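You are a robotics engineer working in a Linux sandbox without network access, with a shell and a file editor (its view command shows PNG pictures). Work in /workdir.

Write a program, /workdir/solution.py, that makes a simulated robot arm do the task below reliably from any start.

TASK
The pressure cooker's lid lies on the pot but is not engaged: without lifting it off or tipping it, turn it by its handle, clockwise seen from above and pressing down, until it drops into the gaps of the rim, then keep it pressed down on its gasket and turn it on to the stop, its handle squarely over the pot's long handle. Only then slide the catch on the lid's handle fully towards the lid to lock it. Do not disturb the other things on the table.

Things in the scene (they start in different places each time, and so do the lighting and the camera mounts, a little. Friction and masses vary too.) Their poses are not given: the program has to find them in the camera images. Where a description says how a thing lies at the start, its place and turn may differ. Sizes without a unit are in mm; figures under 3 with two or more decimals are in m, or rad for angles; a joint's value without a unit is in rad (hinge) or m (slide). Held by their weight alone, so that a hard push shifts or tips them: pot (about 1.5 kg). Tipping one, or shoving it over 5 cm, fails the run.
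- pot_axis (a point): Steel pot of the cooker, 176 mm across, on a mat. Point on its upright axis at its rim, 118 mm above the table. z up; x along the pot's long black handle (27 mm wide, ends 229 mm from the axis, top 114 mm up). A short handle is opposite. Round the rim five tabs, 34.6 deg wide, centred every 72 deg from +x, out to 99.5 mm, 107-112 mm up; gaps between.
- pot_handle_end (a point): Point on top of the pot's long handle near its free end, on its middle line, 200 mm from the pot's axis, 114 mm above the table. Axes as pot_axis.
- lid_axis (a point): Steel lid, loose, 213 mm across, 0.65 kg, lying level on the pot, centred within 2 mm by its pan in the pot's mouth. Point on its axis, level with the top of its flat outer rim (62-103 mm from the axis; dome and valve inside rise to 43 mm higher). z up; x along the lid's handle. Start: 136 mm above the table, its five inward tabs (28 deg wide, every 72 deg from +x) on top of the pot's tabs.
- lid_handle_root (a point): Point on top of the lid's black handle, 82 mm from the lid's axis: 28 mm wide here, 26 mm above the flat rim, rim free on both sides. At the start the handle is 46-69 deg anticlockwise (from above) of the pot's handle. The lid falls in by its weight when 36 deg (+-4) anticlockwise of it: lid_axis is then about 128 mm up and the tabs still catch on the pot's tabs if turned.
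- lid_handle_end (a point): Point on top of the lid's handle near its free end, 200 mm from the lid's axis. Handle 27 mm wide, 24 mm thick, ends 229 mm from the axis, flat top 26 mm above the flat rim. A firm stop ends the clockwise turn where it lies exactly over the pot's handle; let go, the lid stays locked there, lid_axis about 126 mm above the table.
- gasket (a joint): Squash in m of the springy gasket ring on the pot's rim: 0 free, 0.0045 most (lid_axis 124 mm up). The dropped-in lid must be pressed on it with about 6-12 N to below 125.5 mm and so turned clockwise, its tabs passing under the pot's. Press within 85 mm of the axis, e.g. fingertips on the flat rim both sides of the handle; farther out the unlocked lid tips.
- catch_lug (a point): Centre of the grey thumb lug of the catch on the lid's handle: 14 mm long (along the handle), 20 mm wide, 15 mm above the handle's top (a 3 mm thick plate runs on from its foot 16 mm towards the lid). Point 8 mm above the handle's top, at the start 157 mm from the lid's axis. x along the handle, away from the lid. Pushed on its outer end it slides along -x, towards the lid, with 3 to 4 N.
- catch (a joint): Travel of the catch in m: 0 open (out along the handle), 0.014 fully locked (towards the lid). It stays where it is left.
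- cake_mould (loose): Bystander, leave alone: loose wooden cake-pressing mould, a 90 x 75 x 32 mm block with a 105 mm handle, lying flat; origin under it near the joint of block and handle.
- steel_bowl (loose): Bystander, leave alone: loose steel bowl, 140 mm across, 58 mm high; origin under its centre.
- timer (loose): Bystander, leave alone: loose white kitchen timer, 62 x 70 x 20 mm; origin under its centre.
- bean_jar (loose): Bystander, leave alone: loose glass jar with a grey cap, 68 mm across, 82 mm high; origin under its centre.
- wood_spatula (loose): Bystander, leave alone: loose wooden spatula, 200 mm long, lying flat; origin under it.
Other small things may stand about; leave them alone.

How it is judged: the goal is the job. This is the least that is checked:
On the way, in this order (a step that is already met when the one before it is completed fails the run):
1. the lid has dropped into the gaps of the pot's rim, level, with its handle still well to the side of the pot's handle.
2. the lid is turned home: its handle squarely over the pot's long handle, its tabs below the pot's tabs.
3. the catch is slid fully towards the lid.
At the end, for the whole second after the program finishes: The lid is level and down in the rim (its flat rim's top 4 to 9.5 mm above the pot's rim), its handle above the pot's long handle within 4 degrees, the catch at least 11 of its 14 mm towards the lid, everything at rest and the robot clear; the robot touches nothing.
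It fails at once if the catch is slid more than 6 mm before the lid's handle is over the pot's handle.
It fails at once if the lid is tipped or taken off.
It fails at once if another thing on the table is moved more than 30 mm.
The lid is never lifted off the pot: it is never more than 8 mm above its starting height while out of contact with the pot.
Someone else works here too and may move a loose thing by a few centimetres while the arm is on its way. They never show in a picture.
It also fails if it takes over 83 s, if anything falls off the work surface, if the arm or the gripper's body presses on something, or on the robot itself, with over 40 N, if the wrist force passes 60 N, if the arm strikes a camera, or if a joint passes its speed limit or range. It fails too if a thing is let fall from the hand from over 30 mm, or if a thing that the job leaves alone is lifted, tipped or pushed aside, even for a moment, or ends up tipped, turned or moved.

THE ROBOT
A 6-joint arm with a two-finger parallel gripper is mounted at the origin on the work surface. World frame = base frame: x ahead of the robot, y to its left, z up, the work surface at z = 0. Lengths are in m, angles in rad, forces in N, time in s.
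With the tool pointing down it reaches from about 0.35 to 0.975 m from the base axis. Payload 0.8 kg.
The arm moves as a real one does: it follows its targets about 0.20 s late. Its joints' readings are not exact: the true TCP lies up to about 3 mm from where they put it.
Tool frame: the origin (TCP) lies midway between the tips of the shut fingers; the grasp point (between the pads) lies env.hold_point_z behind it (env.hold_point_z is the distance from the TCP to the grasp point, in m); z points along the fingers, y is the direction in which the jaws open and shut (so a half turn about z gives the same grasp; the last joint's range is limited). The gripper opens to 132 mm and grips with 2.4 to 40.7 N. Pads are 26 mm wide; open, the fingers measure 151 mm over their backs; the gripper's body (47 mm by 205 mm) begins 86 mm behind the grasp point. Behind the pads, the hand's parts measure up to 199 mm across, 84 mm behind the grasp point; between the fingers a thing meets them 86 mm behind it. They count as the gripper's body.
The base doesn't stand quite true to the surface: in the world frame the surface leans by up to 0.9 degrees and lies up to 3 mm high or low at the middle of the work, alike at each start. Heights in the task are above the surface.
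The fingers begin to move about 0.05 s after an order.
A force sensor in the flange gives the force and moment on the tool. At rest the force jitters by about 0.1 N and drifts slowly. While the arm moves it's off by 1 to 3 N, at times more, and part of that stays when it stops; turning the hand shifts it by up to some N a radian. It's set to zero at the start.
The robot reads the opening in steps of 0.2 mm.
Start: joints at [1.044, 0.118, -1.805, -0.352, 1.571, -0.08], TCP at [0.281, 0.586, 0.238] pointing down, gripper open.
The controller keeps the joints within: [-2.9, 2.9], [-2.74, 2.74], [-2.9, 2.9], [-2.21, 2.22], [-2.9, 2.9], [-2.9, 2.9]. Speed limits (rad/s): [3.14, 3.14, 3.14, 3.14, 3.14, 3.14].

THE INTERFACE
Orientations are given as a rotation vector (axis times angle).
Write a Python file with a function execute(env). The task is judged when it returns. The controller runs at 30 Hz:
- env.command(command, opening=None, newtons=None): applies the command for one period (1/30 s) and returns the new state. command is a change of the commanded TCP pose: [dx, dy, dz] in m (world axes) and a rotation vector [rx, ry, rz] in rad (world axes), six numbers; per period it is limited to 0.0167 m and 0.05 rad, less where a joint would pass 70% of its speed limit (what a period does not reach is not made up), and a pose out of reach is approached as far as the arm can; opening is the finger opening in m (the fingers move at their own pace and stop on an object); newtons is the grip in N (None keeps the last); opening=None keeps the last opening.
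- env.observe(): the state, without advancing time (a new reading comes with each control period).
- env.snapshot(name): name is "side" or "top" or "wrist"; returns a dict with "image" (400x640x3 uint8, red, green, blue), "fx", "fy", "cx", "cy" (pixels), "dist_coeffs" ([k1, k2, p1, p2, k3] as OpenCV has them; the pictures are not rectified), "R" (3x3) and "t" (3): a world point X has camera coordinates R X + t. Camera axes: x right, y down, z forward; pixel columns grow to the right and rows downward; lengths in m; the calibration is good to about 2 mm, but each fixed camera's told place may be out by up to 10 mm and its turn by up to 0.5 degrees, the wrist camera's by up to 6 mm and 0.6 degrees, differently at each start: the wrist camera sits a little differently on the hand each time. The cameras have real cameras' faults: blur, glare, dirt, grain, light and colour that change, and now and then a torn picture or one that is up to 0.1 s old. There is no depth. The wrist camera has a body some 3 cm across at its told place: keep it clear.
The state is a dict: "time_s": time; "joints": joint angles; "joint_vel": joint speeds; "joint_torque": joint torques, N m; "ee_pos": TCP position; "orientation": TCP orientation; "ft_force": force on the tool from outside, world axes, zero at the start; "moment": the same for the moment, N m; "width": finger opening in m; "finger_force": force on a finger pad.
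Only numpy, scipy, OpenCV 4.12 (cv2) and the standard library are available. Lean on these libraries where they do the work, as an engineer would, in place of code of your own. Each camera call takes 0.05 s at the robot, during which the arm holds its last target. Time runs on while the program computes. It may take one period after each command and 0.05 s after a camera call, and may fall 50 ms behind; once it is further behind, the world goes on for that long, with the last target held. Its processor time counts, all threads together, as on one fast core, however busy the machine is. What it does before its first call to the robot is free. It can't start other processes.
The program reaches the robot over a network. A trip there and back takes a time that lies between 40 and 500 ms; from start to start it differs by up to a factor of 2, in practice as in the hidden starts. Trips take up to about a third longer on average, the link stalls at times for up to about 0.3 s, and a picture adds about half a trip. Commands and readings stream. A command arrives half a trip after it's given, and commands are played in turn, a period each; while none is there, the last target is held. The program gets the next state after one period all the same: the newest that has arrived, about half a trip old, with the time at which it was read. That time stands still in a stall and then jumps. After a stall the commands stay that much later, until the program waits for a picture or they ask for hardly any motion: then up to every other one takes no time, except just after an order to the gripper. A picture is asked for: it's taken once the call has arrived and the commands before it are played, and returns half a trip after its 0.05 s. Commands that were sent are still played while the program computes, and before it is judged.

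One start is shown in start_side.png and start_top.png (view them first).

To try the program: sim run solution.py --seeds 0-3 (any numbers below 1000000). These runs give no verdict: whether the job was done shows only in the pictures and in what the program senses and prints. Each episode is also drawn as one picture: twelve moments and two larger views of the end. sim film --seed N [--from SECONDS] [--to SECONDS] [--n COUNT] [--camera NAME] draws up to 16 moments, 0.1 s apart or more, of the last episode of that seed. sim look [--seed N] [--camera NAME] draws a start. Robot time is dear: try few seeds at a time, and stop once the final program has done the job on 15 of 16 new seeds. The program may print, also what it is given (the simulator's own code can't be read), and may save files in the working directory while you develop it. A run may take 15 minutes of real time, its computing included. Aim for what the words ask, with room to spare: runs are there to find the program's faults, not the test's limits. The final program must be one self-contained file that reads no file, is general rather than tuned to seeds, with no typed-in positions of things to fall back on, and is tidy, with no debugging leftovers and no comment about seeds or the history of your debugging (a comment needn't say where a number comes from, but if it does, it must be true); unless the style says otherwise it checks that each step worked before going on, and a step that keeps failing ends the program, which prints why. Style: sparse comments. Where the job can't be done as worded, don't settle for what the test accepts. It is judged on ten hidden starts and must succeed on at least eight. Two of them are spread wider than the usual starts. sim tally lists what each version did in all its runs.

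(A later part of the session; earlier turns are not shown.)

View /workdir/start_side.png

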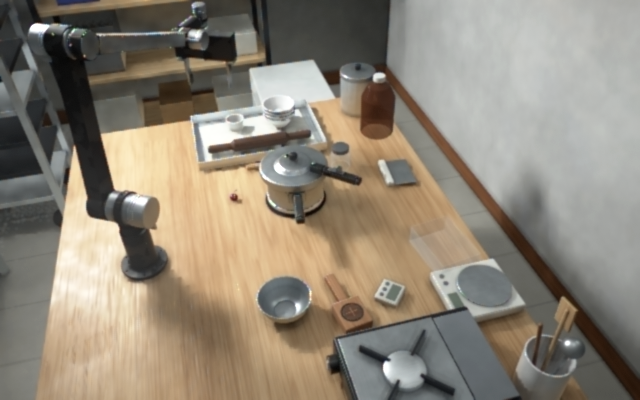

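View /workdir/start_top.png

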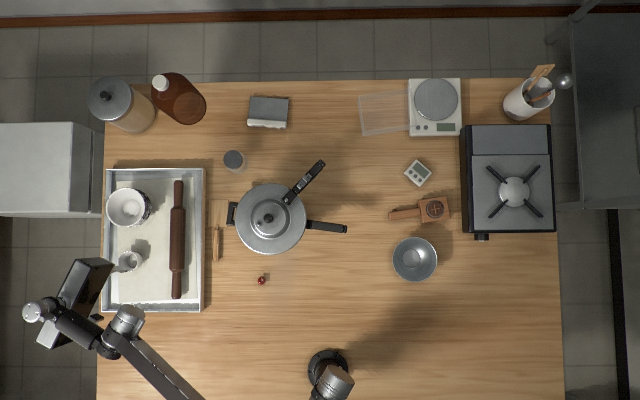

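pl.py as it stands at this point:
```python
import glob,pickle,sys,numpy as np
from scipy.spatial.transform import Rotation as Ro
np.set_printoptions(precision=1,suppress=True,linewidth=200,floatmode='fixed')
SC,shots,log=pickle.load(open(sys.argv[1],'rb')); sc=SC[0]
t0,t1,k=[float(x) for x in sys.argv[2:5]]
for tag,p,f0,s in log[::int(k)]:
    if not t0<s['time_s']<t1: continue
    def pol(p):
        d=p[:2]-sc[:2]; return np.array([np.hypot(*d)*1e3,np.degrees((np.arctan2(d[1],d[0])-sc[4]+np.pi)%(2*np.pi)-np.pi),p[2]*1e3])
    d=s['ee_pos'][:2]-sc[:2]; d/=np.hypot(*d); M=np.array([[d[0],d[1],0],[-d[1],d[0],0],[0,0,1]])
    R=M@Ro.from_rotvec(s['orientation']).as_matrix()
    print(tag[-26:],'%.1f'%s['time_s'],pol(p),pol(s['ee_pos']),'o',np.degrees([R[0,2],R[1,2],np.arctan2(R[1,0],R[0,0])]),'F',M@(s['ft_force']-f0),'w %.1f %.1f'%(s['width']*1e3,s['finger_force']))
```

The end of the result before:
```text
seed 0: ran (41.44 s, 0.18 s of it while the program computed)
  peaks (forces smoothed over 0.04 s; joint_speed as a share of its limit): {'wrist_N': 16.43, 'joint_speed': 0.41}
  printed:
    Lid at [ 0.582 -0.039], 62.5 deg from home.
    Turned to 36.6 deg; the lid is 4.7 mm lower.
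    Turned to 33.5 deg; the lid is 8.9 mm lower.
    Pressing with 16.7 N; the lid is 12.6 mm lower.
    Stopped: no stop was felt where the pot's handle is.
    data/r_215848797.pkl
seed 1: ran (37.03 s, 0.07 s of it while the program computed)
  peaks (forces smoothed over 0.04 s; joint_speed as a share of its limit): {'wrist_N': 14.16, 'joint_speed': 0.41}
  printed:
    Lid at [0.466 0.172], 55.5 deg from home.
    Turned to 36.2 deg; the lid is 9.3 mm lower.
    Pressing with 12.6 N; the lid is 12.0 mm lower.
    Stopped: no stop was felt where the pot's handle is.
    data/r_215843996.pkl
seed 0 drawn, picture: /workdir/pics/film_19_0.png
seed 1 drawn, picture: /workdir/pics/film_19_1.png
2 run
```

```bash
cd /workdir; python3 pl.py data/r_215848797.pkl 13 40 7;  python3 pl.py data/r_215843996.pkl 12 36 7
```

View /workdir/pics/film_19_0.png

```text
/straddle/lower_to_contact 13.2 [ 81.0  62.5 140.2] [ 80.4  61.6 139.2] o [ 3.4 -0.1  0.9] F [0.4 0.9 0.9] w 32.0 0.0
/straddle/lower_to_contact 13.4 [ 81.0  62.5 139.3] [ 80.4  61.6 138.3] o [ 3.4 -0.1  0.9] F [-0.5 -0.0  0.7] w 32.0 0.0
/straddle/lower_to_contact 13.7 [ 81.0  62.5 138.3] [ 80.1  61.8 137.3] o [ 3.4 -0.1  0.7] F [0.0 0.1 0.7] w 32.0 0.0
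/straddle/lower_to_contact 13.9 [ 81.0  62.5 137.4] [ 80.3  61.9 136.9] o [ 3.4 -0.1  1.0] F [-1.2 -0.7  2.9] w 32.0 0.8
ddle/lower_to_contact/move 14.1 [ 81.0  62.5 136.7] [ 80.5  62.2 136.8] o [ 3.5 -0.0  0.5] F [-2.3 -1.6  4.2] w 32.0 1.8
ddle/lower_to_contact/move 14.4 [ 81.0  62.5 135.9] [ 80.8  62.7 136.7] o [ 3.5  0.0 -0.0] F [-2.5 -2.3  6.7] w 32.0 2.7
drop_lid/set_load/move 14.6 [ 80.4  62.0 135.1] [ 81.1  63.0 136.7] o [ 3.6  0.1 -0.3] F [-2.4 -2.7  8.0] w 32.0 3.5
drop_lid/set_load/move 14.8 [ 79.6  61.3 134.1] [ 81.1  63.0 136.6] o [ 3.7  0.1 -0.3] F [-2.7 -3.3  9.3] w 32.0 4.3
close_lid/drop_lid/advance 15.1 [ 79.7  59.7 134.5] [ 81.2  63.1 136.6] o [ 3.9  0.2 -0.5] F [-2.6 -3.1 11.2] w 32.0 5.1
close_lid/drop_lid/advance 15.3 [ 79.7  58.0 134.9] [ 80.8  63.0 136.7] o [ 4.2 -0.1 -2.1] F [-2.7 -4.1 12.9] w 32.0 6.1
close_lid/drop_lid/advance 15.5 [ 79.8  56.4 135.4] [ 80.1  62.8 136.7] o [ 4.3 -0.0 -3.3] F [ 0.3 -1.2  9.2] w 32.0 4.3
close_lid/drop_lid/advance 15.8 [ 79.8  54.7 135.7] [ 79.7  62.1 136.8] o [ 4.2  0.2 -3.4] F [1.8 2.3 6.7] w 32.0 4.0
close_lid/drop_lid/advance 16.0 [ 79.9  53.0 136.0] [ 78.9  60.8 136.7] o [ 4.0  0.3 -2.6] F [1.4 2.5 7.1] w 32.0 3.5
close_lid/drop_lid/advance 16.2 [ 79.9  51.4 136.2] [ 78.1  59.3 136.7] o [ 3.9  0.4 -1.9] F [1.6 2.1 7.2] w 32.0 3.4
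close_lid/drop_lid/advance 16.4 [ 80.0  49.7 136.4] [ 77.6  58.2 136.7] o [ 3.8  0.5 -1.4] F [1.3 1.0 6.9] w 32.0 3.4
close_lid/drop_lid/advance 16.7 [ 80.0  48.1 136.6] [ 77.9  54.5 136.7] o [ 3.6  0.7 -0.2] F [1.5 4.6 5.6] w 32.0 2.6
close_lid/drop_lid/advance 16.9 [ 80.1  46.4 136.8] [ 77.8  51.4 136.6] o [3.3 0.7 1.4] F [2.5 4.8 5.5] w 32.0 2.8
close_lid/drop_lid/advance 17.2 [ 80.1  44.8 137.0] [ 78.0  49.2 136.5] o [3.2 0.6 1.4] F [1.2 4.5 6.5] w 32.0 3.0
close_lid/drop_lid/advance 17.4 [ 80.2  43.4 137.2] [ 78.2  46.8 136.5] o [3.2 0.4 1.3] F [1.8 3.7 6.7] w 32.0 3.3
close_lid/drop_lid/advance 17.6 [ 80.2  42.2 137.4] [ 78.2  45.1 136.5] o [3.2 0.4 1.2] F [1.4 3.0 5.6] w 32.0 3.2
close_lid/drop_lid/advance 17.9 [ 80.2  41.2 137.6] [ 78.2  43.6 136.5] o [3.1 0.3 1.0] F [0.2 2.9 6.0] w 32.0 3.2
close_lid/drop_lid/advance 18.1 [ 80.3  40.4 137.8] [ 78.2  42.4 136.5] o [3.1 0.3 0.8] F [0.7 3.5 6.9] w 32.0 3.0
close_lid/drop_lid/advance 18.3 [ 80.3  39.6 138.0] [ 78.0  41.3 136.4] o [3.1 0.2 0.2] F [1.9 3.0 6.2] w 32.0 3.0
close_lid/drop_lid/advance 18.6 [ 80.3  38.9 138.2] [ 78.2  40.3 136.4] o [3.1 0.2 0.2] F [0.7 3.7 7.2] w 32.0 3.0
close_lid/drop_lid/advance 18.8 [ 80.3  38.2 138.4] [ 79.7  35.7 132.7] o [ 3.4 -0.8  4.0] F [0.3 5.8 0.7] w 32.0 2.8
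drop_lid/set_load/move 19.0 [ 80.5  37.5 137.3] [ 81.8  32.2 128.5] o [ 3.7 -1.2  6.0] F [ 2.0 -1.3  1.7] w 32.0 2.0
drop_lid/set_load/move 19.3 [ 80.9  36.4 135.5] [ 81.7  33.0 129.6] o [ 3.3 -0.8  4.8] F [ 1.0 -2.1  0.3] w 32.0 0.0
close_lid/drop_lid/hold 19.5 [ 81.0  36.0 134.9] [ 81.7  33.7 130.8] o [ 3.3 -0.5  3.1] F [ 1.5 -2.4 -0.3] w 32.0 0.2
close_lid/drop_lid/hold 19.7 [ 81.0  36.0 134.9] [ 82.0  34.0 131.2] o [ 3.3 -0.3  1.7] F [ 0.8 -3.4 -0.0] w 32.0 0.5
close_lid/drop_lid/hold 20.0 [ 81.0  36.0 134.9] [ 82.1  34.3 131.8] o [ 3.3 -0.2  1.4] F [ 1.0 -3.2 -0.2] w 32.0 0.4
/drop_lid/lower_to_contact 20.2 [ 81.0  36.0 134.2] [ 82.1  34.3 131.9] o [ 3.3 -0.2  1.5] F [ 0.4 -3.2 -0.4] w 32.0 0.5
/drop_lid/lower_to_contact 20.4 [ 81.0  36.0 133.3] [ 82.2  34.5 132.2] o [ 3.6 -0.2  1.5] F [ 1.6 -2.8 -0.6] w 32.0 0.5
/drop_lid/lower_to_contact 20.7 [ 81.0  36.0 132.4] [ 82.2  34.8 132.6] o [ 3.8 -0.1  1.2] F [ 1.5 -2.6 -0.8] w 32.0 0.5
/drop_lid/lower_to_contact 20.9 [ 81.0  36.0 131.4] [ 82.0  35.4 133.1] o [3.7 0.0 0.7] F [ 1.6 -3.2 -0.4] w 32.0 0.5
/drop_lid/lower_to_contact 21.1 [ 81.0  36.0 130.5] [ 81.7  36.0 132.9] o [ 3.6  0.1 -0.0] F [ 1.1 -4.1  1.7] w 32.0 0.8
_lid/lower_to_contact/move 21.4 [ 81.0  36.0 129.9] [ 81.7  36.6 132.0] o [ 3.5  0.1 -0.6] F [ 0.4 -4.7  4.0] w 32.0 1.1
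_lid/lower_to_contact/move 21.6 [ 81.0  36.0 130.9] [ 81.1  36.6 130.1] o [ 3.4  0.1 -0.6] F [ 0.6 -3.5  1.1] w 32.0 0.6
drop_lid/set_load/move 21.8 [ 80.9  35.8 130.9] [ 81.1  36.6 130.1] o [ 3.4  0.0 -0.5] F [ 0.8 -3.0  1.2] w 32.0 0.5
drop_lid/set_load/move 22.1 [ 80.5  34.8 129.6] [ 78.7  36.4 128.8] o [ 2.9  0.1 -0.3] F [ 1.2 -2.5  1.0] w 32.0 0.3
drop_lid/set_load/move 22.1 [ 80.5  34.4 130.0] [ 78.7  36.3 128.6] o [ 2.9  0.1 -0.3] F [ 0.9 -2.0  1.1] w 32.0 0.4
drop_lid/set_load/move 22.5 [ 80.8  33.6 132.8] [ 78.7  35.2 127.8] o [3.3 0.1 1.0] F [1.5 0.2 2.9] w 32.0 1.3
drop_lid/set_load/move 22.8 [ 81.0  33.0 134.9] [ 78.5  33.6 128.1] o [ 3.3 -0.1  1.9] F [1.7 0.2 2.0] w 32.0 1.0
close_lid/drop_lid/hold 23.0 [ 81.0  33.0 134.9] [ 78.1  31.6 128.9] o [ 3.3 -0.3  2.6] F [ 1.6 -1.8  2.0] w 32.0 0.4
close_lid/drop_lid/hold 23.2 [ 81.0  33.0 134.9] [ 77.9  30.9 129.5] o [ 3.3 -0.4  2.6] F [ 2.0 -1.6 -0.1] w 32.0 0.6
/drop_lid/lower_to_contact 23.5 [ 81.0  33.0 134.6] [ 78.0  30.7 129.8] o [ 3.2 -0.4  2.6] F [ 1.3 -2.0 -0.1] w 32.0 0.2
/drop_lid/lower_to_contact 23.7 [ 81.0  33.0 133.7] [ 79.2  30.7 130.4] o [ 3.2 -0.3  2.8] F [ 1.6 -2.0  0.1] w 32.0 0.3
/drop_lid/lower_to_contact 23.9 [ 81.0  33.0 132.8] [ 81.2  30.8 130.9] o [ 3.4 -0.2  2.3] F [ 1.0 -1.7  0.3] w 32.0 0.1
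/drop_lid/lower_to_contact 24.1 [ 81.0  33.0 131.8] [ 81.7  30.9 131.1] o [ 3.5 -0.2  2.1] F [ 1.6 -2.3 -0.7] w 32.0 0.0
/drop_lid/lower_to_contact 24.4 [ 81.0  33.0 130.9] [ 81.6  32.1 132.5] o [3.5 0.1 0.9] F [ 1.8 -2.4  0.6] w 32.0 0.0
/drop_lid/lower_to_contact 24.6 [ 81.0  33.0 130.0] [ 81.4  32.2 130.7] o [ 3.4 -0.0  0.8] F [ 1.0 -2.7  0.6] w 32.0 0.0
/drop_lid/lower_to_contact 24.9 [ 81.0  33.0 129.0] [ 81.5  32.4 129.6] o [ 3.4 -0.1  0.6] F [ 1.0 -3.3  0.7] w 32.0 0.0
/drop_lid/lower_to_contact 25.1 [ 81.0  33.0 128.1] [ 81.6  32.7 129.0] o [ 3.4 -0.0  0.3] F [ 1.1 -3.2  0.3] w 32.0 0.1
/drop_lid/lower_to_contact 25.3 [ 81.0  33.0 127.2] [ 81.7  32.9 128.6] o [ 3.4 -0.0  0.1] F [ 0.6 -4.4  1.6] w 32.0 0.6
/drop_lid/lower_to_contact 25.6 [ 81.0  33.0 126.2] [ 81.8  33.2 128.1] o [ 3.4 -0.0 -0.2] F [ 0.8 -4.9  2.8] w 32.0 0.9
_lid/lower_to_contact/move 25.8 [ 81.0  33.0 126.5] [ 81.8  33.5 127.6] o [ 3.5  0.1 -0.5] F [ 1.1 -4.4  4.2] w 32.0 1.4
_lid/lower_to_contact/move 26.0 [ 81.0  33.0 127.0] [ 81.8  33.5 126.8] o [ 3.5  0.1 -0.5] F [ 1.4 -3.8  6.3] w 32.0 2.1
close_lid/turn_home/hold 26.3 [ 81.0  33.0 127.0] [ 81.8  33.5 126.6] o [ 3.5  0.2 -0.6] F [ 2.0 -3.0  5.6] w 31.8 2.1
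close_lid/turn_home/hold 26.5 [ 81.0  33.0 127.0] [ 81.8  33.0 126.2] o [ 3.5  0.1 -0.0] F [ 1.9 -3.7  6.2] w 28.2 12.9
turn_home/set_load/move 26.7 [ 81.0  32.9 126.9] [ 81.8  33.0 126.2] o [3.4 0.1 0.0] F [ 2.3 -2.4  5.8] w 28.2 12.7
turn_home/set_load/move 26.9 [ 80.7  32.2 125.7] [ 81.8  33.0 126.2] o [3.4 0.1 0.0] F [ 2.9 -1.2  5.7] w 28.2 12.7
turn_home/set_load/move 27.2 [ 80.4  30.9 123.5] [ 81.7  32.7 125.7] o [3.4 0.1 0.2] F [ 2.6 -0.3  6.5] w 28.2 12.4
turn_home/set_load/move 27.4 [ 80.0  29.4 121.0] [ 81.7  32.7 125.4] o [3.4 0.3 0.2] F [2.4 0.6 7.6] w 28.2 12.1
turn_home/set_load/move 27.7 [ 79.7  27.8 118.5] [ 81.8  32.6 124.5] o [3.5 0.6 0.4] F [2.1 0.5 8.9] w 28.0 12.8
turn_home/set_load/move 27.9 [ 79.5  26.7 116.6] [ 81.8  32.6 124.3] o [3.5 0.9 0.3] F [ 2.2 -0.7 13.5] w 28.2 16.2
turn_home/set_load/move 28.1 [ 79.4  26.1 115.7] [ 81.8  32.6 124.2] o [3.6 1.2 0.2] F [ 1.5 -1.5 17.1] w 28.2 19.6
lose_lid/turn_home/advance 28.4 [ 79.4  26.1 115.8] [ 81.8  32.6 124.3] o [3.8 1.4 0.2] F [ 1.8 -0.5 18.0] w 28.2 18.2
lose_lid/turn_home/advance 28.4 [ 79.4  26.1 116.0] [ 81.8  32.6 124.3] o [3.8 1.4 0.2] F [ 1.4 -1.1 18.2] w 28.2 18.6
lose_lid/turn_home/advance 28.8 [ 79.4  26.1 116.3] [ 81.8  32.6 124.3] o [3.8 1.5 0.2] F [ 1.3 -0.1 17.3] w 28.2 18.3
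lose_lid/turn_home/advance 29.1 [ 79.4  26.1 116.5] [ 81.8  32.6 124.3] o [3.8 1.5 0.2] F [ 2.1  0.5 16.8] w 28.4 18.3
turn_until_blocked/advance 29.3 [ 79.5  25.1 116.6] [ 81.8  32.6 124.3] o [3.8 1.5 0.2] F [ 2.0  0.7 16.3] w 28.4 18.3
turn_until_blocked/advance 29.5 [ 79.8  23.5 116.7] [ 81.8  31.6 124.4] o [4.4 1.3 0.1] F [ 1.5 -0.4 16.2] w 28.4 18.6
turn_until_blocked/advance 29.8 [ 80.1  21.9 116.9] [ 81.5  29.6 124.3] o [4.6 1.2 0.3] F [ 1.5 -2.2 17.9] w 28.4 18.9
turn_until_blocked/advance 30.0 [ 80.4  20.2 117.1] [ 81.3  27.8 124.3] o [4.6 1.2 0.4] F [ 2.2 -2.0 18.2] w 28.4 18.7
turn_until_blocked/advance 30.1 [ 80.6  18.6 117.3] [ 81.2  26.7 124.3] o [4.6 1.2 0.3] F [ 2.7 -2.6 18.8] w 28.4 18.6
turn_until_blocked/advance 30.5 [ 80.9  17.0 117.6] [ 80.9  24.8 124.3] o [4.5 1.2 0.2] F [ 2.9 -2.2 17.7] w 28.4 18.4
turn_until_blocked/advance 30.7 [ 81.2  15.3 117.8] [ 80.6  23.6 124.3] o [4.5 1.2 0.2] F [ 2.6 -2.2 18.0] w 28.4 18.1
turn_until_blocked/advance 30.9 [ 81.5  13.7 118.1] [ 80.4  21.9 124.3] o [4.4 1.2 0.3] F [ 3.8 -3.0 18.2] w 28.4 17.7
turn_until_blocked/advance 31.2 [ 81.7  12.1 118.3] [ 80.4  20.3 124.3] o [4.3 1.2 0.4] F [ 2.7 -1.6 16.8] w 28.4 17.2
turn_until_blocked/advance 31.4 [ 82.0  10.5 118.4] [ 80.5  18.6 124.3] o [4.2 1.3 0.5] F [ 2.9 -1.6 16.5] w 28.4 16.7
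turn_until_blocked/advance 31.6 [ 82.3   8.9 118.6] [ 80.7  16.9 124.3] o [4.1 1.3 0.6] F [ 3.4 -2.5 16.5] w 28.4 16.3
turn_until_blocked/advance 31.8 [ 82.6   7.3 118.7] [ 80.8  15.6 124.2] o [4.1 1.3 0.6] F [ 3.2 -1.6 16.6] w 28.4 16.2
turn_until_blocked/advance 32.1 [ 82.8   5.7 118.8] [ 81.1  13.5 124.2] o [4.1 1.3 0.6] F [ 3.3 -1.9 15.7] w 28.4 16.0
turn_until_blocked/advance 32.3 [ 83.1   4.1 119.0] [ 81.2  11.9 124.2] o [4.0 1.3 0.6] F [ 3.4 -2.1 15.5] w 28.4 15.6
turn_until_blocked/advance 32.6 [ 83.4   2.6 119.0] [ 81.4  10.2 124.2] o [3.9 1.3 0.6] F [ 4.0 -1.7 15.3] w 28.4 15.2
turn_until_blocked/advance 32.8 [ 83.6   1.4 119.1] [ 81.5   8.5 124.2] o [3.9 1.3 0.6] F [ 3.9 -2.8 16.1] w 28.4 14.9
turn_until_blocked/advance 33.0 [ 83.8   0.3 119.3] [ 81.6   7.0 124.2] o [3.8 1.3 0.6] F [ 3.8 -2.7 15.5] w 28.4 14.6
turn_until_blocked/advance 33.3 [ 83.9  -0.6 119.4] [ 81.8   5.7 124.2] o [3.7 1.3 0.7] F [ 3.3 -1.3 14.9] w 28.4 14.3
turn_until_blocked/advance 33.5 [ 84.1  -1.3 119.4] [ 81.9   4.7 124.2] o [3.7 1.3 0.7] F [ 3.2 -1.9 14.8] w 28.4 14.0
turn_until_blocked/advance 33.7 [ 84.2  -1.9 119.4] [ 82.0   3.8 124.2] o [3.6 1.3 0.7] F [ 3.8 -1.9 13.5] w 28.2 13.7
turn_until_blocked/advance 34.0 [ 84.3  -2.6 119.5] [ 82.0   3.1 124.2] o [3.6 1.3 0.7] F [ 4.6 -1.7 14.2] w 28.2 13.4
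turn_until_blocked/advance 34.2 [ 84.4  -3.3 119.5] [ 82.1   2.4 124.2] o [3.5 1.2 0.7] F [ 4.1 -2.3 14.6] w 28.2 13.2
turn_until_blocked/advance 34.4 [ 84.5  -3.9 119.5] [ 82.1   1.6 124.1] o [3.5 1.2 0.6] F [ 4.3 -1.7 14.6] w 28.2 12.9
turn_until_blocked/advance 34.7 [ 84.6  -4.6 119.6] [ 82.2   0.9 124.1] o [3.5 1.2 0.6] F [ 3.6 -2.7 15.7] w 28.2 12.7
turn_until_blocked/advance 34.9 [ 84.7  -5.3 119.7] [ 82.2   0.2 124.1] o [3.4 1.2 0.6] F [ 4.0 -2.3 15.0] w 28.2 12.7
turn_until_blocked/advance 35.1 [ 84.9  -5.9 119.7] [ 82.3  -0.5 124.1] o [3.4 1.2 0.6] F [ 3.7 -2.1 13.8] w 28.2 12.6
turn_until_blocked/advance 35.4 [ 85.0  -6.6 119.7] [ 82.3  -1.2 124.1] o [3.4 1.2 0.5] F [ 4.1 -1.9 13.6] w 28.2 12.5
turn_until_blocked/advance 35.6 [ 85.1  -7.3 119.7] [ 82.5  -1.8 124.1] o [3.4 1.2 0.5] F [ 4.8 -1.9 13.9] w 28.2 12.6
turn_until_blocked/advance 35.8 [ 85.2  -7.9 119.7] [ 82.7  -2.4 124.1] o [3.4 1.2 0.4] F [ 4.8 -2.7 14.1] w 28.2 12.6
turn_until_blocked/advance 36.1 [ 85.3  -8.6 119.7] [ 82.9  -3.1 124.1] o [3.4 1.2 0.4] F [ 4.5 -2.0 14.8] w 28.2 12.6
turn_until_blocked/advance 36.3 [ 85.4  -9.2 119.7] [ 83.1  -3.7 124.1] o [3.4 1.2 0.4] F [ 4.1 -2.1 14.3] w 28.2 12.6
turn_until_blocked/advance 36.5 [ 85.5  -9.9 119.8] [ 83.3  -4.4 124.1] o [3.4 1.2 0.4] F [ 4.4 -2.5 13.8] w 28.4 12.9
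turn_until_blocked/advance 36.8 [ 85.6 -10.5 119.8] [ 83.5  -5.1 124.1] o [3.4 1.2 0.4] F [ 4.6 -2.6 14.0] w 28.4 13.1
turn_until_blocked/advance 37.0 [ 85.7 -11.2 119.8] [ 83.7  -5.7 124.1] o [3.4 1.2 0.4] F [ 4.2 -1.8 13.8] w 28.4 13.2
hold 37.2 [ 85.8 -11.6 119.8] [ 83.9  -6.3 124.1] o [3.4 1.2 0.4] F [ 5.4 -1.8 14.3] w 28.4 13.2
hold 37.5 [ 85.8 -11.6 119.8] [ 84.7  -6.3 124.4] o [ 3.5  1.4 -1.9] F [3.8 1.6 9.1] w 31.5 4.0
rise_to/move 37.7 [ 85.8 -11.6 124.4] [ 86.9  -5.6 124.6] o [ 3.4  1.3 -3.2] F [ 4.1 -0.1 11.5] w 54.5 5.3
rise_to/move 37.9 [ 85.8 -11.6 143.9] [ 87.1  -5.5 124.3] o [ 3.0  1.0 -3.6] F [ 4.6 -0.2 11.4] w 55.0 5.5
rise_to/move 38.2 [ 85.8 -11.6 173.4] [ 88.3  -9.6 125.0] o [3.2 0.4 0.6] F [3.8 0.9 6.9] w 55.0 3.0
rise_to/move 38.4 [ 85.8 -11.6 207.2] [ 95.8 -18.2 129.9] o [ 4.7 -1.4 10.4] F [ 7.2 -2.9 -0.5] w 55.0 0.0
rise_to/move 38.6 [ 85.8 -11.6 239.9] [ 89.6 -17.3 164.4] o [ 3.9 -1.1  9.7] F [ 5.6 -4.8 -0.5] w 55.0 0.0
rise_to/move 38.9 [ 85.8 -11.6 265.8] [ 89.1 -17.0 196.3] o [ 3.9 -1.1  9.4] F [ 6.1 -4.1  0.2] w 55.0 0.0
rise_to/move 39.1 [ 85.8 -11.6 279.2] [ 88.8 -16.7 228.8] o [ 3.9 -1.1  9.2] F [ 5.6 -5.2 -0.2] w 55.0 0.0
hold 39.3 [ 85.8 -11.6 280.0] [ 86.8 -13.8 260.5] o [ 3.5 -0.3  6.2] F [ 5.1 -5.5  0.7] w 55.0 0.0
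hold 39.6 [ 85.8 -11.6 280.0] [ 86.6 -12.8 274.7] o [ 3.4 -0.0  5.2] F [ 4.9 -4.6  0.1] w 55.0 0.0
/straddle/lower_to_contact 12.1 [ 81.0  55.5 137.1] [ 80.9  55.6 138.1] o [ 3.5 -0.0  0.1] F [ 0.3 -0.9 -0.8] w 32.0 0.0
/straddle/lower_to_contact 12.3 [ 81.0  55.5 136.1] [ 80.9  55.5 137.1] o [ 3.5 -0.0  0.1] F [ 0.1 -1.0 -0.5] w 32.0 0.0
/straddle/lower_to_contact 12.6 [ 81.0  55.5 135.2] [ 80.9  55.5 136.2] o [ 3.5 -0.0  0.1] F [ 0.0 -0.5  0.4] w 32.0 0.0
/straddle/lower_to_contact 12.8 [ 81.0  55.5 134.3] [ 81.0  55.6 135.6] o [ 3.5 -0.0  0.1] F [-1.4 -0.1  1.8] w 32.0 0.7
/straddle/lower_to_contact 13.0 [ 81.0  55.5 133.3] [ 81.7  55.6 135.6] o [ 3.7 -0.0  0.0] F [-2.2 -0.5  3.4] w 32.0 1.6
ddle/lower_to_contact/move 13.3 [ 81.0  55.5 134.0] [ 82.3  55.7 135.5] o [ 3.8 -0.0 -0.0] F [-3.0 -0.5  5.1] w 32.0 2.6
drop_lid/set_load/move 13.5 [ 81.0  55.5 134.5] [ 82.3  55.7 135.5] o [ 3.8 -0.0 -0.0] F [-2.8 -0.5  6.0] w 32.0 2.9
drop_lid/set_load/move 13.7 [ 79.6  55.4 133.4] [ 82.3  55.7 135.5] o [ 3.8 -0.0 -0.0] F [-0.7 -0.4  5.5] w 32.0 2.6
close_lid/drop_lid/advance 14.0 [ 78.9  54.8 132.8] [ 82.3  55.7 135.5] o [ 3.9  0.0 -0.0] F [ 0.4 -0.3  7.2] w 32.0 3.7
close_lid/drop_lid/advance 14.2 [ 78.9  53.1 133.1] [ 82.3  55.6 135.5] o [ 3.9 -0.0 -0.2] F [-0.1  0.1  8.6] w 32.0 4.4
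close_lid/drop_lid/advance 14.4 [ 79.0  51.5 133.4] [ 81.9  55.5 135.4] o [ 3.9 -0.3 -1.6] F [-3.5 -0.5 10.3] w 32.0 5.8
close_lid/drop_lid/advance 14.7 [ 79.0  49.8 133.8] [ 81.6  55.3 135.4] o [ 3.9 -0.3 -2.6] F [-1.7  0.1  9.3] w 32.0 5.1
close_lid/drop_lid/advance 14.9 [ 79.0  48.1 134.2] [ 81.4  55.2 135.5] o [ 4.0 -0.2 -3.1] F [0.3 0.8 7.4] w 32.0 4.0
close_lid/drop_lid/advance 15.1 [ 79.0  46.5 134.4] [ 81.4  55.0 135.6] o [ 3.9  0.2 -3.5] F [1.9 0.6 6.4] w 32.0 3.3
close_lid/drop_lid/advance 15.4 [ 79.0  44.8 134.6] [ 80.8  54.5 135.7] o [ 3.9  0.5 -3.2] F [1.8 1.1 6.2] w 32.0 3.4
close_lid/drop_lid/advance 15.5 [ 79.0  43.1 134.7] [ 80.3  53.9 135.7] o [ 3.9  0.6 -2.9] F [1.5 1.8 5.7] w 32.0 3.5
close_lid/drop_lid/advance 15.8 [ 79.0  41.4 134.9] [ 79.6  52.7 135.8] o [ 3.8  0.9 -2.2] F [0.3 2.3 5.6] w 32.0 3.5
close_lid/drop_lid/advance 16.1 [ 79.1  39.8 135.0] [ 79.4  52.2 136.0] o [ 3.8  1.2 -2.3] F [2.5 3.1 4.2] w 32.0 2.7
close_lid/drop_lid/advance 16.3 [ 79.1  38.2 135.1] [ 78.3  46.2 135.7] o [3.5 0.9 2.0] F [1.2 4.4 5.6] w 32.0 3.2
close_lid/drop_lid/advance 16.5 [ 79.1  37.1 135.3] [ 78.0  44.6 135.7] o [3.5 1.1 2.4] F [0.9 4.8 5.4] w 32.0 3.2
close_lid/drop_lid/advance 16.8 [ 79.1  36.2 135.5] [ 78.0  42.6 135.6] o [3.5 0.9 2.2] F [1.3 3.7 5.1] w 32.0 3.0
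drop_lid/set_load/move 17.0 [ 79.1  35.6 135.6] [ 75.2  36.1 130.0] o [2.8 0.2 5.7] F [1.2 2.6 2.7] w 32.0 3.9
drop_lid/set_load/move 17.2 [ 79.8  35.7 134.8] [ 74.5  33.4 128.6] o [ 2.7 -0.2  7.2] F [-1.7  2.0 -0.9] w 32.0 0.6
drop_lid/set_load/move 17.5 [ 80.8  35.9 133.8] [ 75.7  33.3 129.5] o [ 3.0 -0.1  5.8] F [-1.5  1.2 -0.8] w 32.0 0.3
close_lid/drop_lid/hold 17.7 [ 81.0  36.0 133.6] [ 80.4  33.9 134.3] o [ 3.7 -0.1  3.1] F [-1.6  1.3 -1.6] w 32.0 0.0
close_lid/drop_lid/hold 17.9 [ 81.0  36.0 133.6] [ 81.8  34.6 135.5] o [3.7 0.0 1.4] F [-1.7  0.8 -0.3] w 32.0 0.0
close_lid/drop_lid/hold 18.2 [ 81.0  36.0 133.6] [ 81.5  35.0 134.0] o [3.6 0.0 0.9] F [-1.5 -0.1 -0.5] w 32.0 0.0
/drop_lid/lower_to_contact 18.4 [ 81.0  36.0 132.8] [ 81.1  35.8 133.6] o [ 3.5 -0.0  0.2] F [-1.4 -0.4 -0.1] w 32.0 0.0
/drop_lid/lower_to_contact 18.6 [ 81.0  36.0 131.8] [ 81.2  36.0 133.1] o [ 3.6 -0.1  0.1] F [-1.4 -0.4 -0.1] w 32.0 0.1
/drop_lid/lower_to_contact 18.9 [ 81.0  36.0 130.9] [ 81.7  36.0 132.6] o [ 3.6 -0.0  0.1] F [-1.7 -0.6 -0.5] w 32.0 0.1
/drop_lid/lower_to_contact 19.1 [ 81.0  36.0 130.0] [ 82.1  36.0 132.2] o [3.6 0.0 0.0] F [-1.3 -0.4 -0.5] w 32.0 0.1
/drop_lid/lower_to_contact 19.3 [ 81.0  36.0 129.0] [ 82.6  36.0 131.7] o [3.7 0.0 0.0] F [-1.2 -0.4 -0.6] w 32.0 0.1
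/drop_lid/lower_to_contact 19.6 [ 81.0  36.0 128.1] [ 83.1  36.0 131.2] o [ 3.7  0.1 -0.0] F [-0.9 -0.6 -0.6] w 32.0 0.1
/drop_lid/lower_to_contact 19.8 [ 81.0  36.0 127.2] [ 81.7  35.9 128.8] o [3.5 0.1 0.1] F [-1.1 -0.8 -0.8] w 32.0 0.0
/drop_lid/lower_to_contact 20.0 [ 81.0  36.0 126.2] [ 81.5  36.0 128.0] o [3.6 0.0 0.0] F [-1.9 -0.9  0.3] w 32.0 0.5
/drop_lid/lower_to_contact 20.3 [ 81.0  36.0 125.3] [ 81.6  36.0 127.3] o [3.6 0.0 0.1] F [-2.6 -0.8  1.2] w 32.0 1.2
/drop_lid/lower_to_contact 20.5 [ 81.0  36.0 124.4] [ 81.6  36.0 126.4] o [ 3.7 -0.0  0.1] F [-3.0 -1.1  2.7] w 32.0 2.0
_lid/lower_to_contact/move 20.7 [ 81.0  36.0 124.5] [ 81.8  36.2 125.8] o [ 3.7 -0.0  0.0] F [-3.4 -1.8  5.0] w 32.0 2.6
_lid/lower_to_contact/move 21.0 [ 81.0  36.0 125.2] [ 81.8  36.2 125.5] o [ 3.7 -0.0  0.0] F [-3.0 -1.8  5.0] w 32.0 2.8
close_lid/turn_home/hold 21.2 [ 81.0  36.0 125.2] [ 82.3  35.3 125.5] o [ 3.7 -0.1  1.0] F [-1.8 -0.5  4.2] w 28.2 12.9
close_lid/turn_home/hold 21.4 [ 81.0  36.0 125.2] [ 82.3  35.3 125.5] o [ 3.7 -0.1  1.0] F [-2.3 -0.4  5.3] w 28.2 12.2
turn_home/set_load/move 21.7 [ 81.0  36.0 125.2] [ 82.3  35.3 125.6] o [ 3.7 -0.1  0.9] F [-1.1 -0.9  5.0] w 28.2 12.7
turn_home/set_load/move 21.9 [ 80.1  35.7 124.1] [ 82.1  35.3 125.5] o [ 3.7 -0.1  0.7] F [-0.3 -0.7  5.4] w 28.2 12.6
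turn_home/set_load/move 22.1 [ 78.6  35.1 122.1] [ 81.7  35.4 125.0] o [ 3.7 -0.1  0.6] F [1.0 0.1 6.2] w 28.2 12.4
turn_home/set_load/move 22.4 [ 76.7  34.4 119.5] [ 81.5  35.3 124.4] o [ 3.9 -0.1  0.7] F [1.5 0.7 7.6] w 28.2 13.0
turn_home/set_load/move 22.6 [ 74.8  33.6 117.0] [ 81.1  35.2 123.6] o [4.1 0.0 0.8] F [1.6 1.2 9.5] w 28.2 14.4
turn_home/set_load/move 22.8 [ 73.2  32.9 115.0] [ 81.2  35.2 123.5] o [4.6 0.2 0.8] F [ 0.7  0.8 11.4] w 28.2 16.9
turn_home/set_load/move 23.1 [ 72.4  32.5 113.9] [ 81.2  35.2 123.5] o [5.0 0.3 0.8] F [ 0.6  2.5 12.8] w 28.2 18.3
lose_lid/turn_home/advance 23.3 [ 72.4  32.5 113.8] [ 81.1  35.2 123.6] o [5.1 0.4 0.8] F [ 1.3  2.5 12.7] w 28.2 19.0
lose_lid/turn_home/advance 23.5 [ 72.4  32.5 113.7] [ 81.1  35.2 123.5] o [5.2 0.4 0.7] F [ 1.3  2.3 12.9] w 28.2 19.7
lose_lid/turn_home/advance 23.8 [ 72.4  32.5 113.7] [ 81.1  35.2 123.5] o [5.2 0.4 0.6] F [ 1.7  2.2 12.8] w 28.2 20.2
lose_lid/turn_home/advance 24.0 [ 72.4  32.5 113.6] [ 81.1  35.2 123.5] o [5.2 0.3 0.6] F [ 1.5  2.3 12.8] w 28.2 20.5
turn_until_blocked/advance 24.2 [ 72.4  31.7 113.5] [ 81.1  35.2 123.5] o [5.2 0.3 0.6] F [ 1.4  1.6 12.7] w 28.2 20.7
turn_until_blocked/advance 24.5 [ 72.6  29.9 113.5] [ 80.8  34.3 123.5] o [5.3 0.2 0.2] F [-1.3 -0.7 13.9] w 28.2 21.4
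turn_until_blocked/advance 24.7 [ 72.7  28.2 113.5] [ 80.4  33.4 123.5] o [ 5.3  0.1 -1.1] F [-1.3 -0.3 14.1] w 28.2 21.8
turn_until_blocked/advance 24.9 [ 72.8  26.4 113.5] [ 80.1  32.3 123.5] o [ 5.3  0.1 -1.4] F [-0.6  0.0 13.7] w 28.2 22.3
turn_until_blocked/advance 25.2 [ 73.0  24.6 113.5] [ 80.0  30.8 123.5] o [ 5.3  0.2 -1.3] F [-0.1  0.7 14.6] w 28.2 22.1
turn_until_blocked/advance 25.4 [ 73.1  22.8 113.5] [ 79.9  29.4 123.5] o [ 5.3  0.2 -1.2] F [-1.2  0.3 13.7] w 28.2 22.0
turn_until_blocked/advance 25.6 [ 73.3  21.0 113.5] [ 79.7  27.9 123.5] o [ 5.2  0.3 -1.0] F [-1.1  0.2 13.9] w 28.2 21.9
turn_until_blocked/advance 25.9 [ 73.4  19.2 113.5] [ 79.7  26.3 123.5] o [ 5.2  0.4 -0.9] F [-1.8  1.5 13.7] w 28.2 21.9
turn_until_blocked/advance 26.1 [ 73.6  17.5 113.5] [ 79.6  24.6 123.5] o [ 5.2  0.4 -0.7] F [-1.2  0.3 13.6] w 28.2 22.0
turn_until_blocked/advance 26.3 [ 73.8  15.7 113.4] [ 79.6  22.9 123.5] o [ 5.2  0.4 -0.6] F [-1.4  1.5 13.8] w 28.2 22.0
turn_until_blocked/advance 26.6 [ 74.0  13.9 113.4] [ 79.6  21.2 123.5] o [ 5.2  0.5 -0.6] F [-1.8  0.3 13.8] w 28.2 22.2
turn_until_blocked/advance 26.8 [ 74.2  12.1 113.4] [ 79.6  19.6 123.5] o [ 5.2  0.5 -0.6] F [-2.1 -0.1 15.0] w 28.2 21.8
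turn_until_blocked/advance 27.0 [ 74.3  10.4 113.5] [ 79.7  18.1 123.5] o [ 5.2  0.6 -0.5] F [-2.7  1.1 14.2] w 28.2 21.9
turn_until_blocked/advance 27.3 [ 74.5   8.6 113.5] [ 79.7  16.9 123.5] o [ 5.2  0.6 -0.5] F [-1.8  1.2 13.4] w 28.2 22.0
turn_until_blocked/advance 27.5 [ 74.7   6.9 113.5] [ 79.7  15.3 123.5] o [ 5.1  0.6 -0.4] F [-2.0  0.8 13.9] w 28.2 22.0
turn_until_blocked/advance 27.7 [ 74.9   5.1 113.4] [ 79.7  13.7 123.5] o [ 5.1  0.7 -0.3] F [-2.3  1.1 14.2] w 28.2 22.0
turn_until_blocked/advance 28.0 [ 75.1   3.4 113.5] [ 79.8  12.0 123.5] o [ 5.1  0.7 -0.1] F [-2.7  1.6 13.9] w 28.2 21.0
turn_until_blocked/advance 28.2 [ 75.3   1.7 113.5] [ 79.9  10.3 123.5] o [5.1 0.8 0.0] F [-1.9  2.1 13.5] w 28.2 21.1
turn_until_blocked/advance 28.4 [ 75.5   0.3 113.4] [ 79.9   8.6 123.5] o [5.1 0.8 0.1] F [-1.6  0.8 14.0] w 28.2 21.1
turn_until_blocked/advance 28.7 [ 75.7  -0.9 113.4] [ 80.0   7.2 123.5] o [5.1 0.9 0.1] F [-2.1  1.0 13.0] w 28.2 20.1
turn_until_blocked/advance 28.9 [ 75.8  -1.9 113.4] [ 80.1   5.9 123.5] o [5.0 0.9 0.2] F [-1.9  2.0 12.7] w 28.2 20.0
turn_until_blocked/advance 29.1 [ 75.9  -2.7 113.3] [ 80.2   4.9 123.5] o [5.0 1.0 0.3] F [-2.2  2.8 12.9] w 28.4 19.0
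turn_until_blocked/advance 29.4 [ 76.0  -3.4 113.3] [ 80.3   4.0 123.5] o [5.0 1.0 0.4] F [-2.7  2.3 13.5] w 28.4 19.2
turn_until_blocked/advance 29.6 [ 76.1  -4.2 113.2] [ 80.4   3.3 123.5] o [5.0 1.0 0.4] F [-2.0  2.3 13.8] w 28.4 19.3
turn_until_blocked/advance 29.8 [ 76.2  -4.9 113.2] [ 80.4   2.6 123.5] o [5.0 1.0 0.4] F [-2.4  1.5 13.4] w 28.4 19.3
turn_until_blocked/advance 30.1 [ 76.3  -5.6 113.2] [ 80.4   1.9 123.5] o [5.0 1.1 0.4] F [-2.4  1.2 14.3] w 28.4 18.4
turn_until_blocked/advance 30.3 [ 76.4  -6.4 113.2] [ 80.4   1.2 123.5] o [5.0 1.1 0.4] F [-3.1  1.8 13.6] w 28.4 18.5
turn_until_blocked/advance 30.5 [ 76.5  -7.1 113.1] [ 80.4   0.5 123.5] o [5.0 1.1 0.4] F [-3.2  2.4 13.6] w 28.4 18.5
turn_until_blocked/advance 30.8 [ 76.6  -7.9 113.1] [ 80.5  -0.2 123.5] o [5.0 1.1 0.4] F [-3.6  2.0 13.2] w 28.4 18.5
turn_until_blocked/advance 31.0 [ 76.7  -8.6 113.1] [ 80.5  -1.0 123.5] o [5.0 1.1 0.3] F [-2.6  1.7 13.9] w 28.4 18.5
turn_until_blocked/advance 31.2 [ 76.8  -9.3 113.1] [ 80.5  -1.5 123.5] o [5.0 1.2 0.3] F [-2.5  1.9 13.1] w 28.4 17.9
turn_until_blocked/advance 31.5 [ 76.9 -10.0 113.0] [ 80.4  -2.1 123.5] o [5.0 1.2 0.2] F [-2.5  1.7 13.4] w 28.4 17.2
turn_until_blocked/advance 31.7 [ 77.0 -10.8 113.0] [ 80.4  -2.8 123.5] o [4.9 1.2 0.3] F [-3.2  1.6 13.0] w 28.4 17.2
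turn_until_blocked/advance 31.9 [ 77.1 -11.5 112.9] [ 80.3  -3.4 123.5] o [4.9 1.2 0.4] F [-3.4  1.8 13.3] w 28.4 17.3
turn_until_blocked/advance 32.2 [ 77.2 -12.2 112.9] [ 80.3  -4.1 123.5] o [4.9 1.3 0.4] F [-3.7  1.8 13.9] w 28.4 17.3
turn_until_blocked/advance 32.4 [ 77.3 -13.0 112.9] [ 80.3  -4.8 123.5] o [4.9 1.3 0.4] F [-3.9  1.7 13.9] w 28.4 17.0
turn_until_blocked/advance 32.6 [ 77.4 -13.7 112.9] [ 80.2  -5.5 123.5] o [4.9 1.3 0.4] F [-3.4  1.0 14.0] w 28.4 17.0
hold 32.9 [ 77.5 -14.2 112.9] [ 80.2  -6.2 123.5] o [4.9 1.3 0.5] F [-3.8  1.0 14.5] w 28.4 17.1
hold 33.1 [ 77.5 -14.2 112.9] [ 79.8  -5.6 124.1] o [ 4.6  1.7 -1.5] F [-1.3  5.6  7.6] w 35.4 4.4
rise_to/move 33.3 [ 77.5 -14.2 115.8] [ 77.4  -4.8 124.3] o [ 4.4  1.8 -3.0] F [-2.0  5.0 11.0] w 54.7 6.5
rise_to/move 33.6 [ 77.5 -14.2 132.9] [ 77.3  -4.9 124.3] o [ 4.3  1.8 -2.9] F [-2.4  4.8 10.2] w 55.0 6.5
rise_to/move 33.8 [ 77.5 -14.2 160.7] [ 75.1 -10.3 124.9] o [3.7 1.1 2.2] F [-2.6  4.3  5.7] w 55.0 3.6
rise_to/move 34.0 [ 77.5 -14.2 194.0] [ 67.2 -21.7 128.6] o [ 1.9 -0.8 14.3] F [-4.7 -1.5 -2.9] w 55.0 0.0
rise_to/move 34.3 [ 77.5 -14.2 227.7] [ 69.1 -19.8 161.4] o [ 2.2 -0.6 12.3] F [-4.3 -2.1 -0.2] w 55.0 0.0
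rise_to/move 34.5 [ 77.5 -14.2 256.6] [ 69.5 -19.1 194.8] o [ 2.2 -0.6 11.6] F [-4.7 -0.5 -1.0] w 55.0 0.0
rise_to/move 34.7 [ 77.5 -14.2 275.5] [ 69.6 -18.6 225.3] o [ 2.2 -0.6 11.2] F [-4.3 -1.3 -1.4] w 55.0 0.0
hold 35.0 [ 77.5 -14.2 280.0] [ 73.6 -15.8 258.0] o [ 2.9 -0.0  8.4] F [-4.0 -1.3  0.7] w 55.0 0.0
hold 35.2 [ 77.5 -14.2 280.0] [ 76.2 -14.6 275.4] o [3.3 0.3 7.2] F [-4.8 -0.9 -0.5] w 55.0 0.0
```

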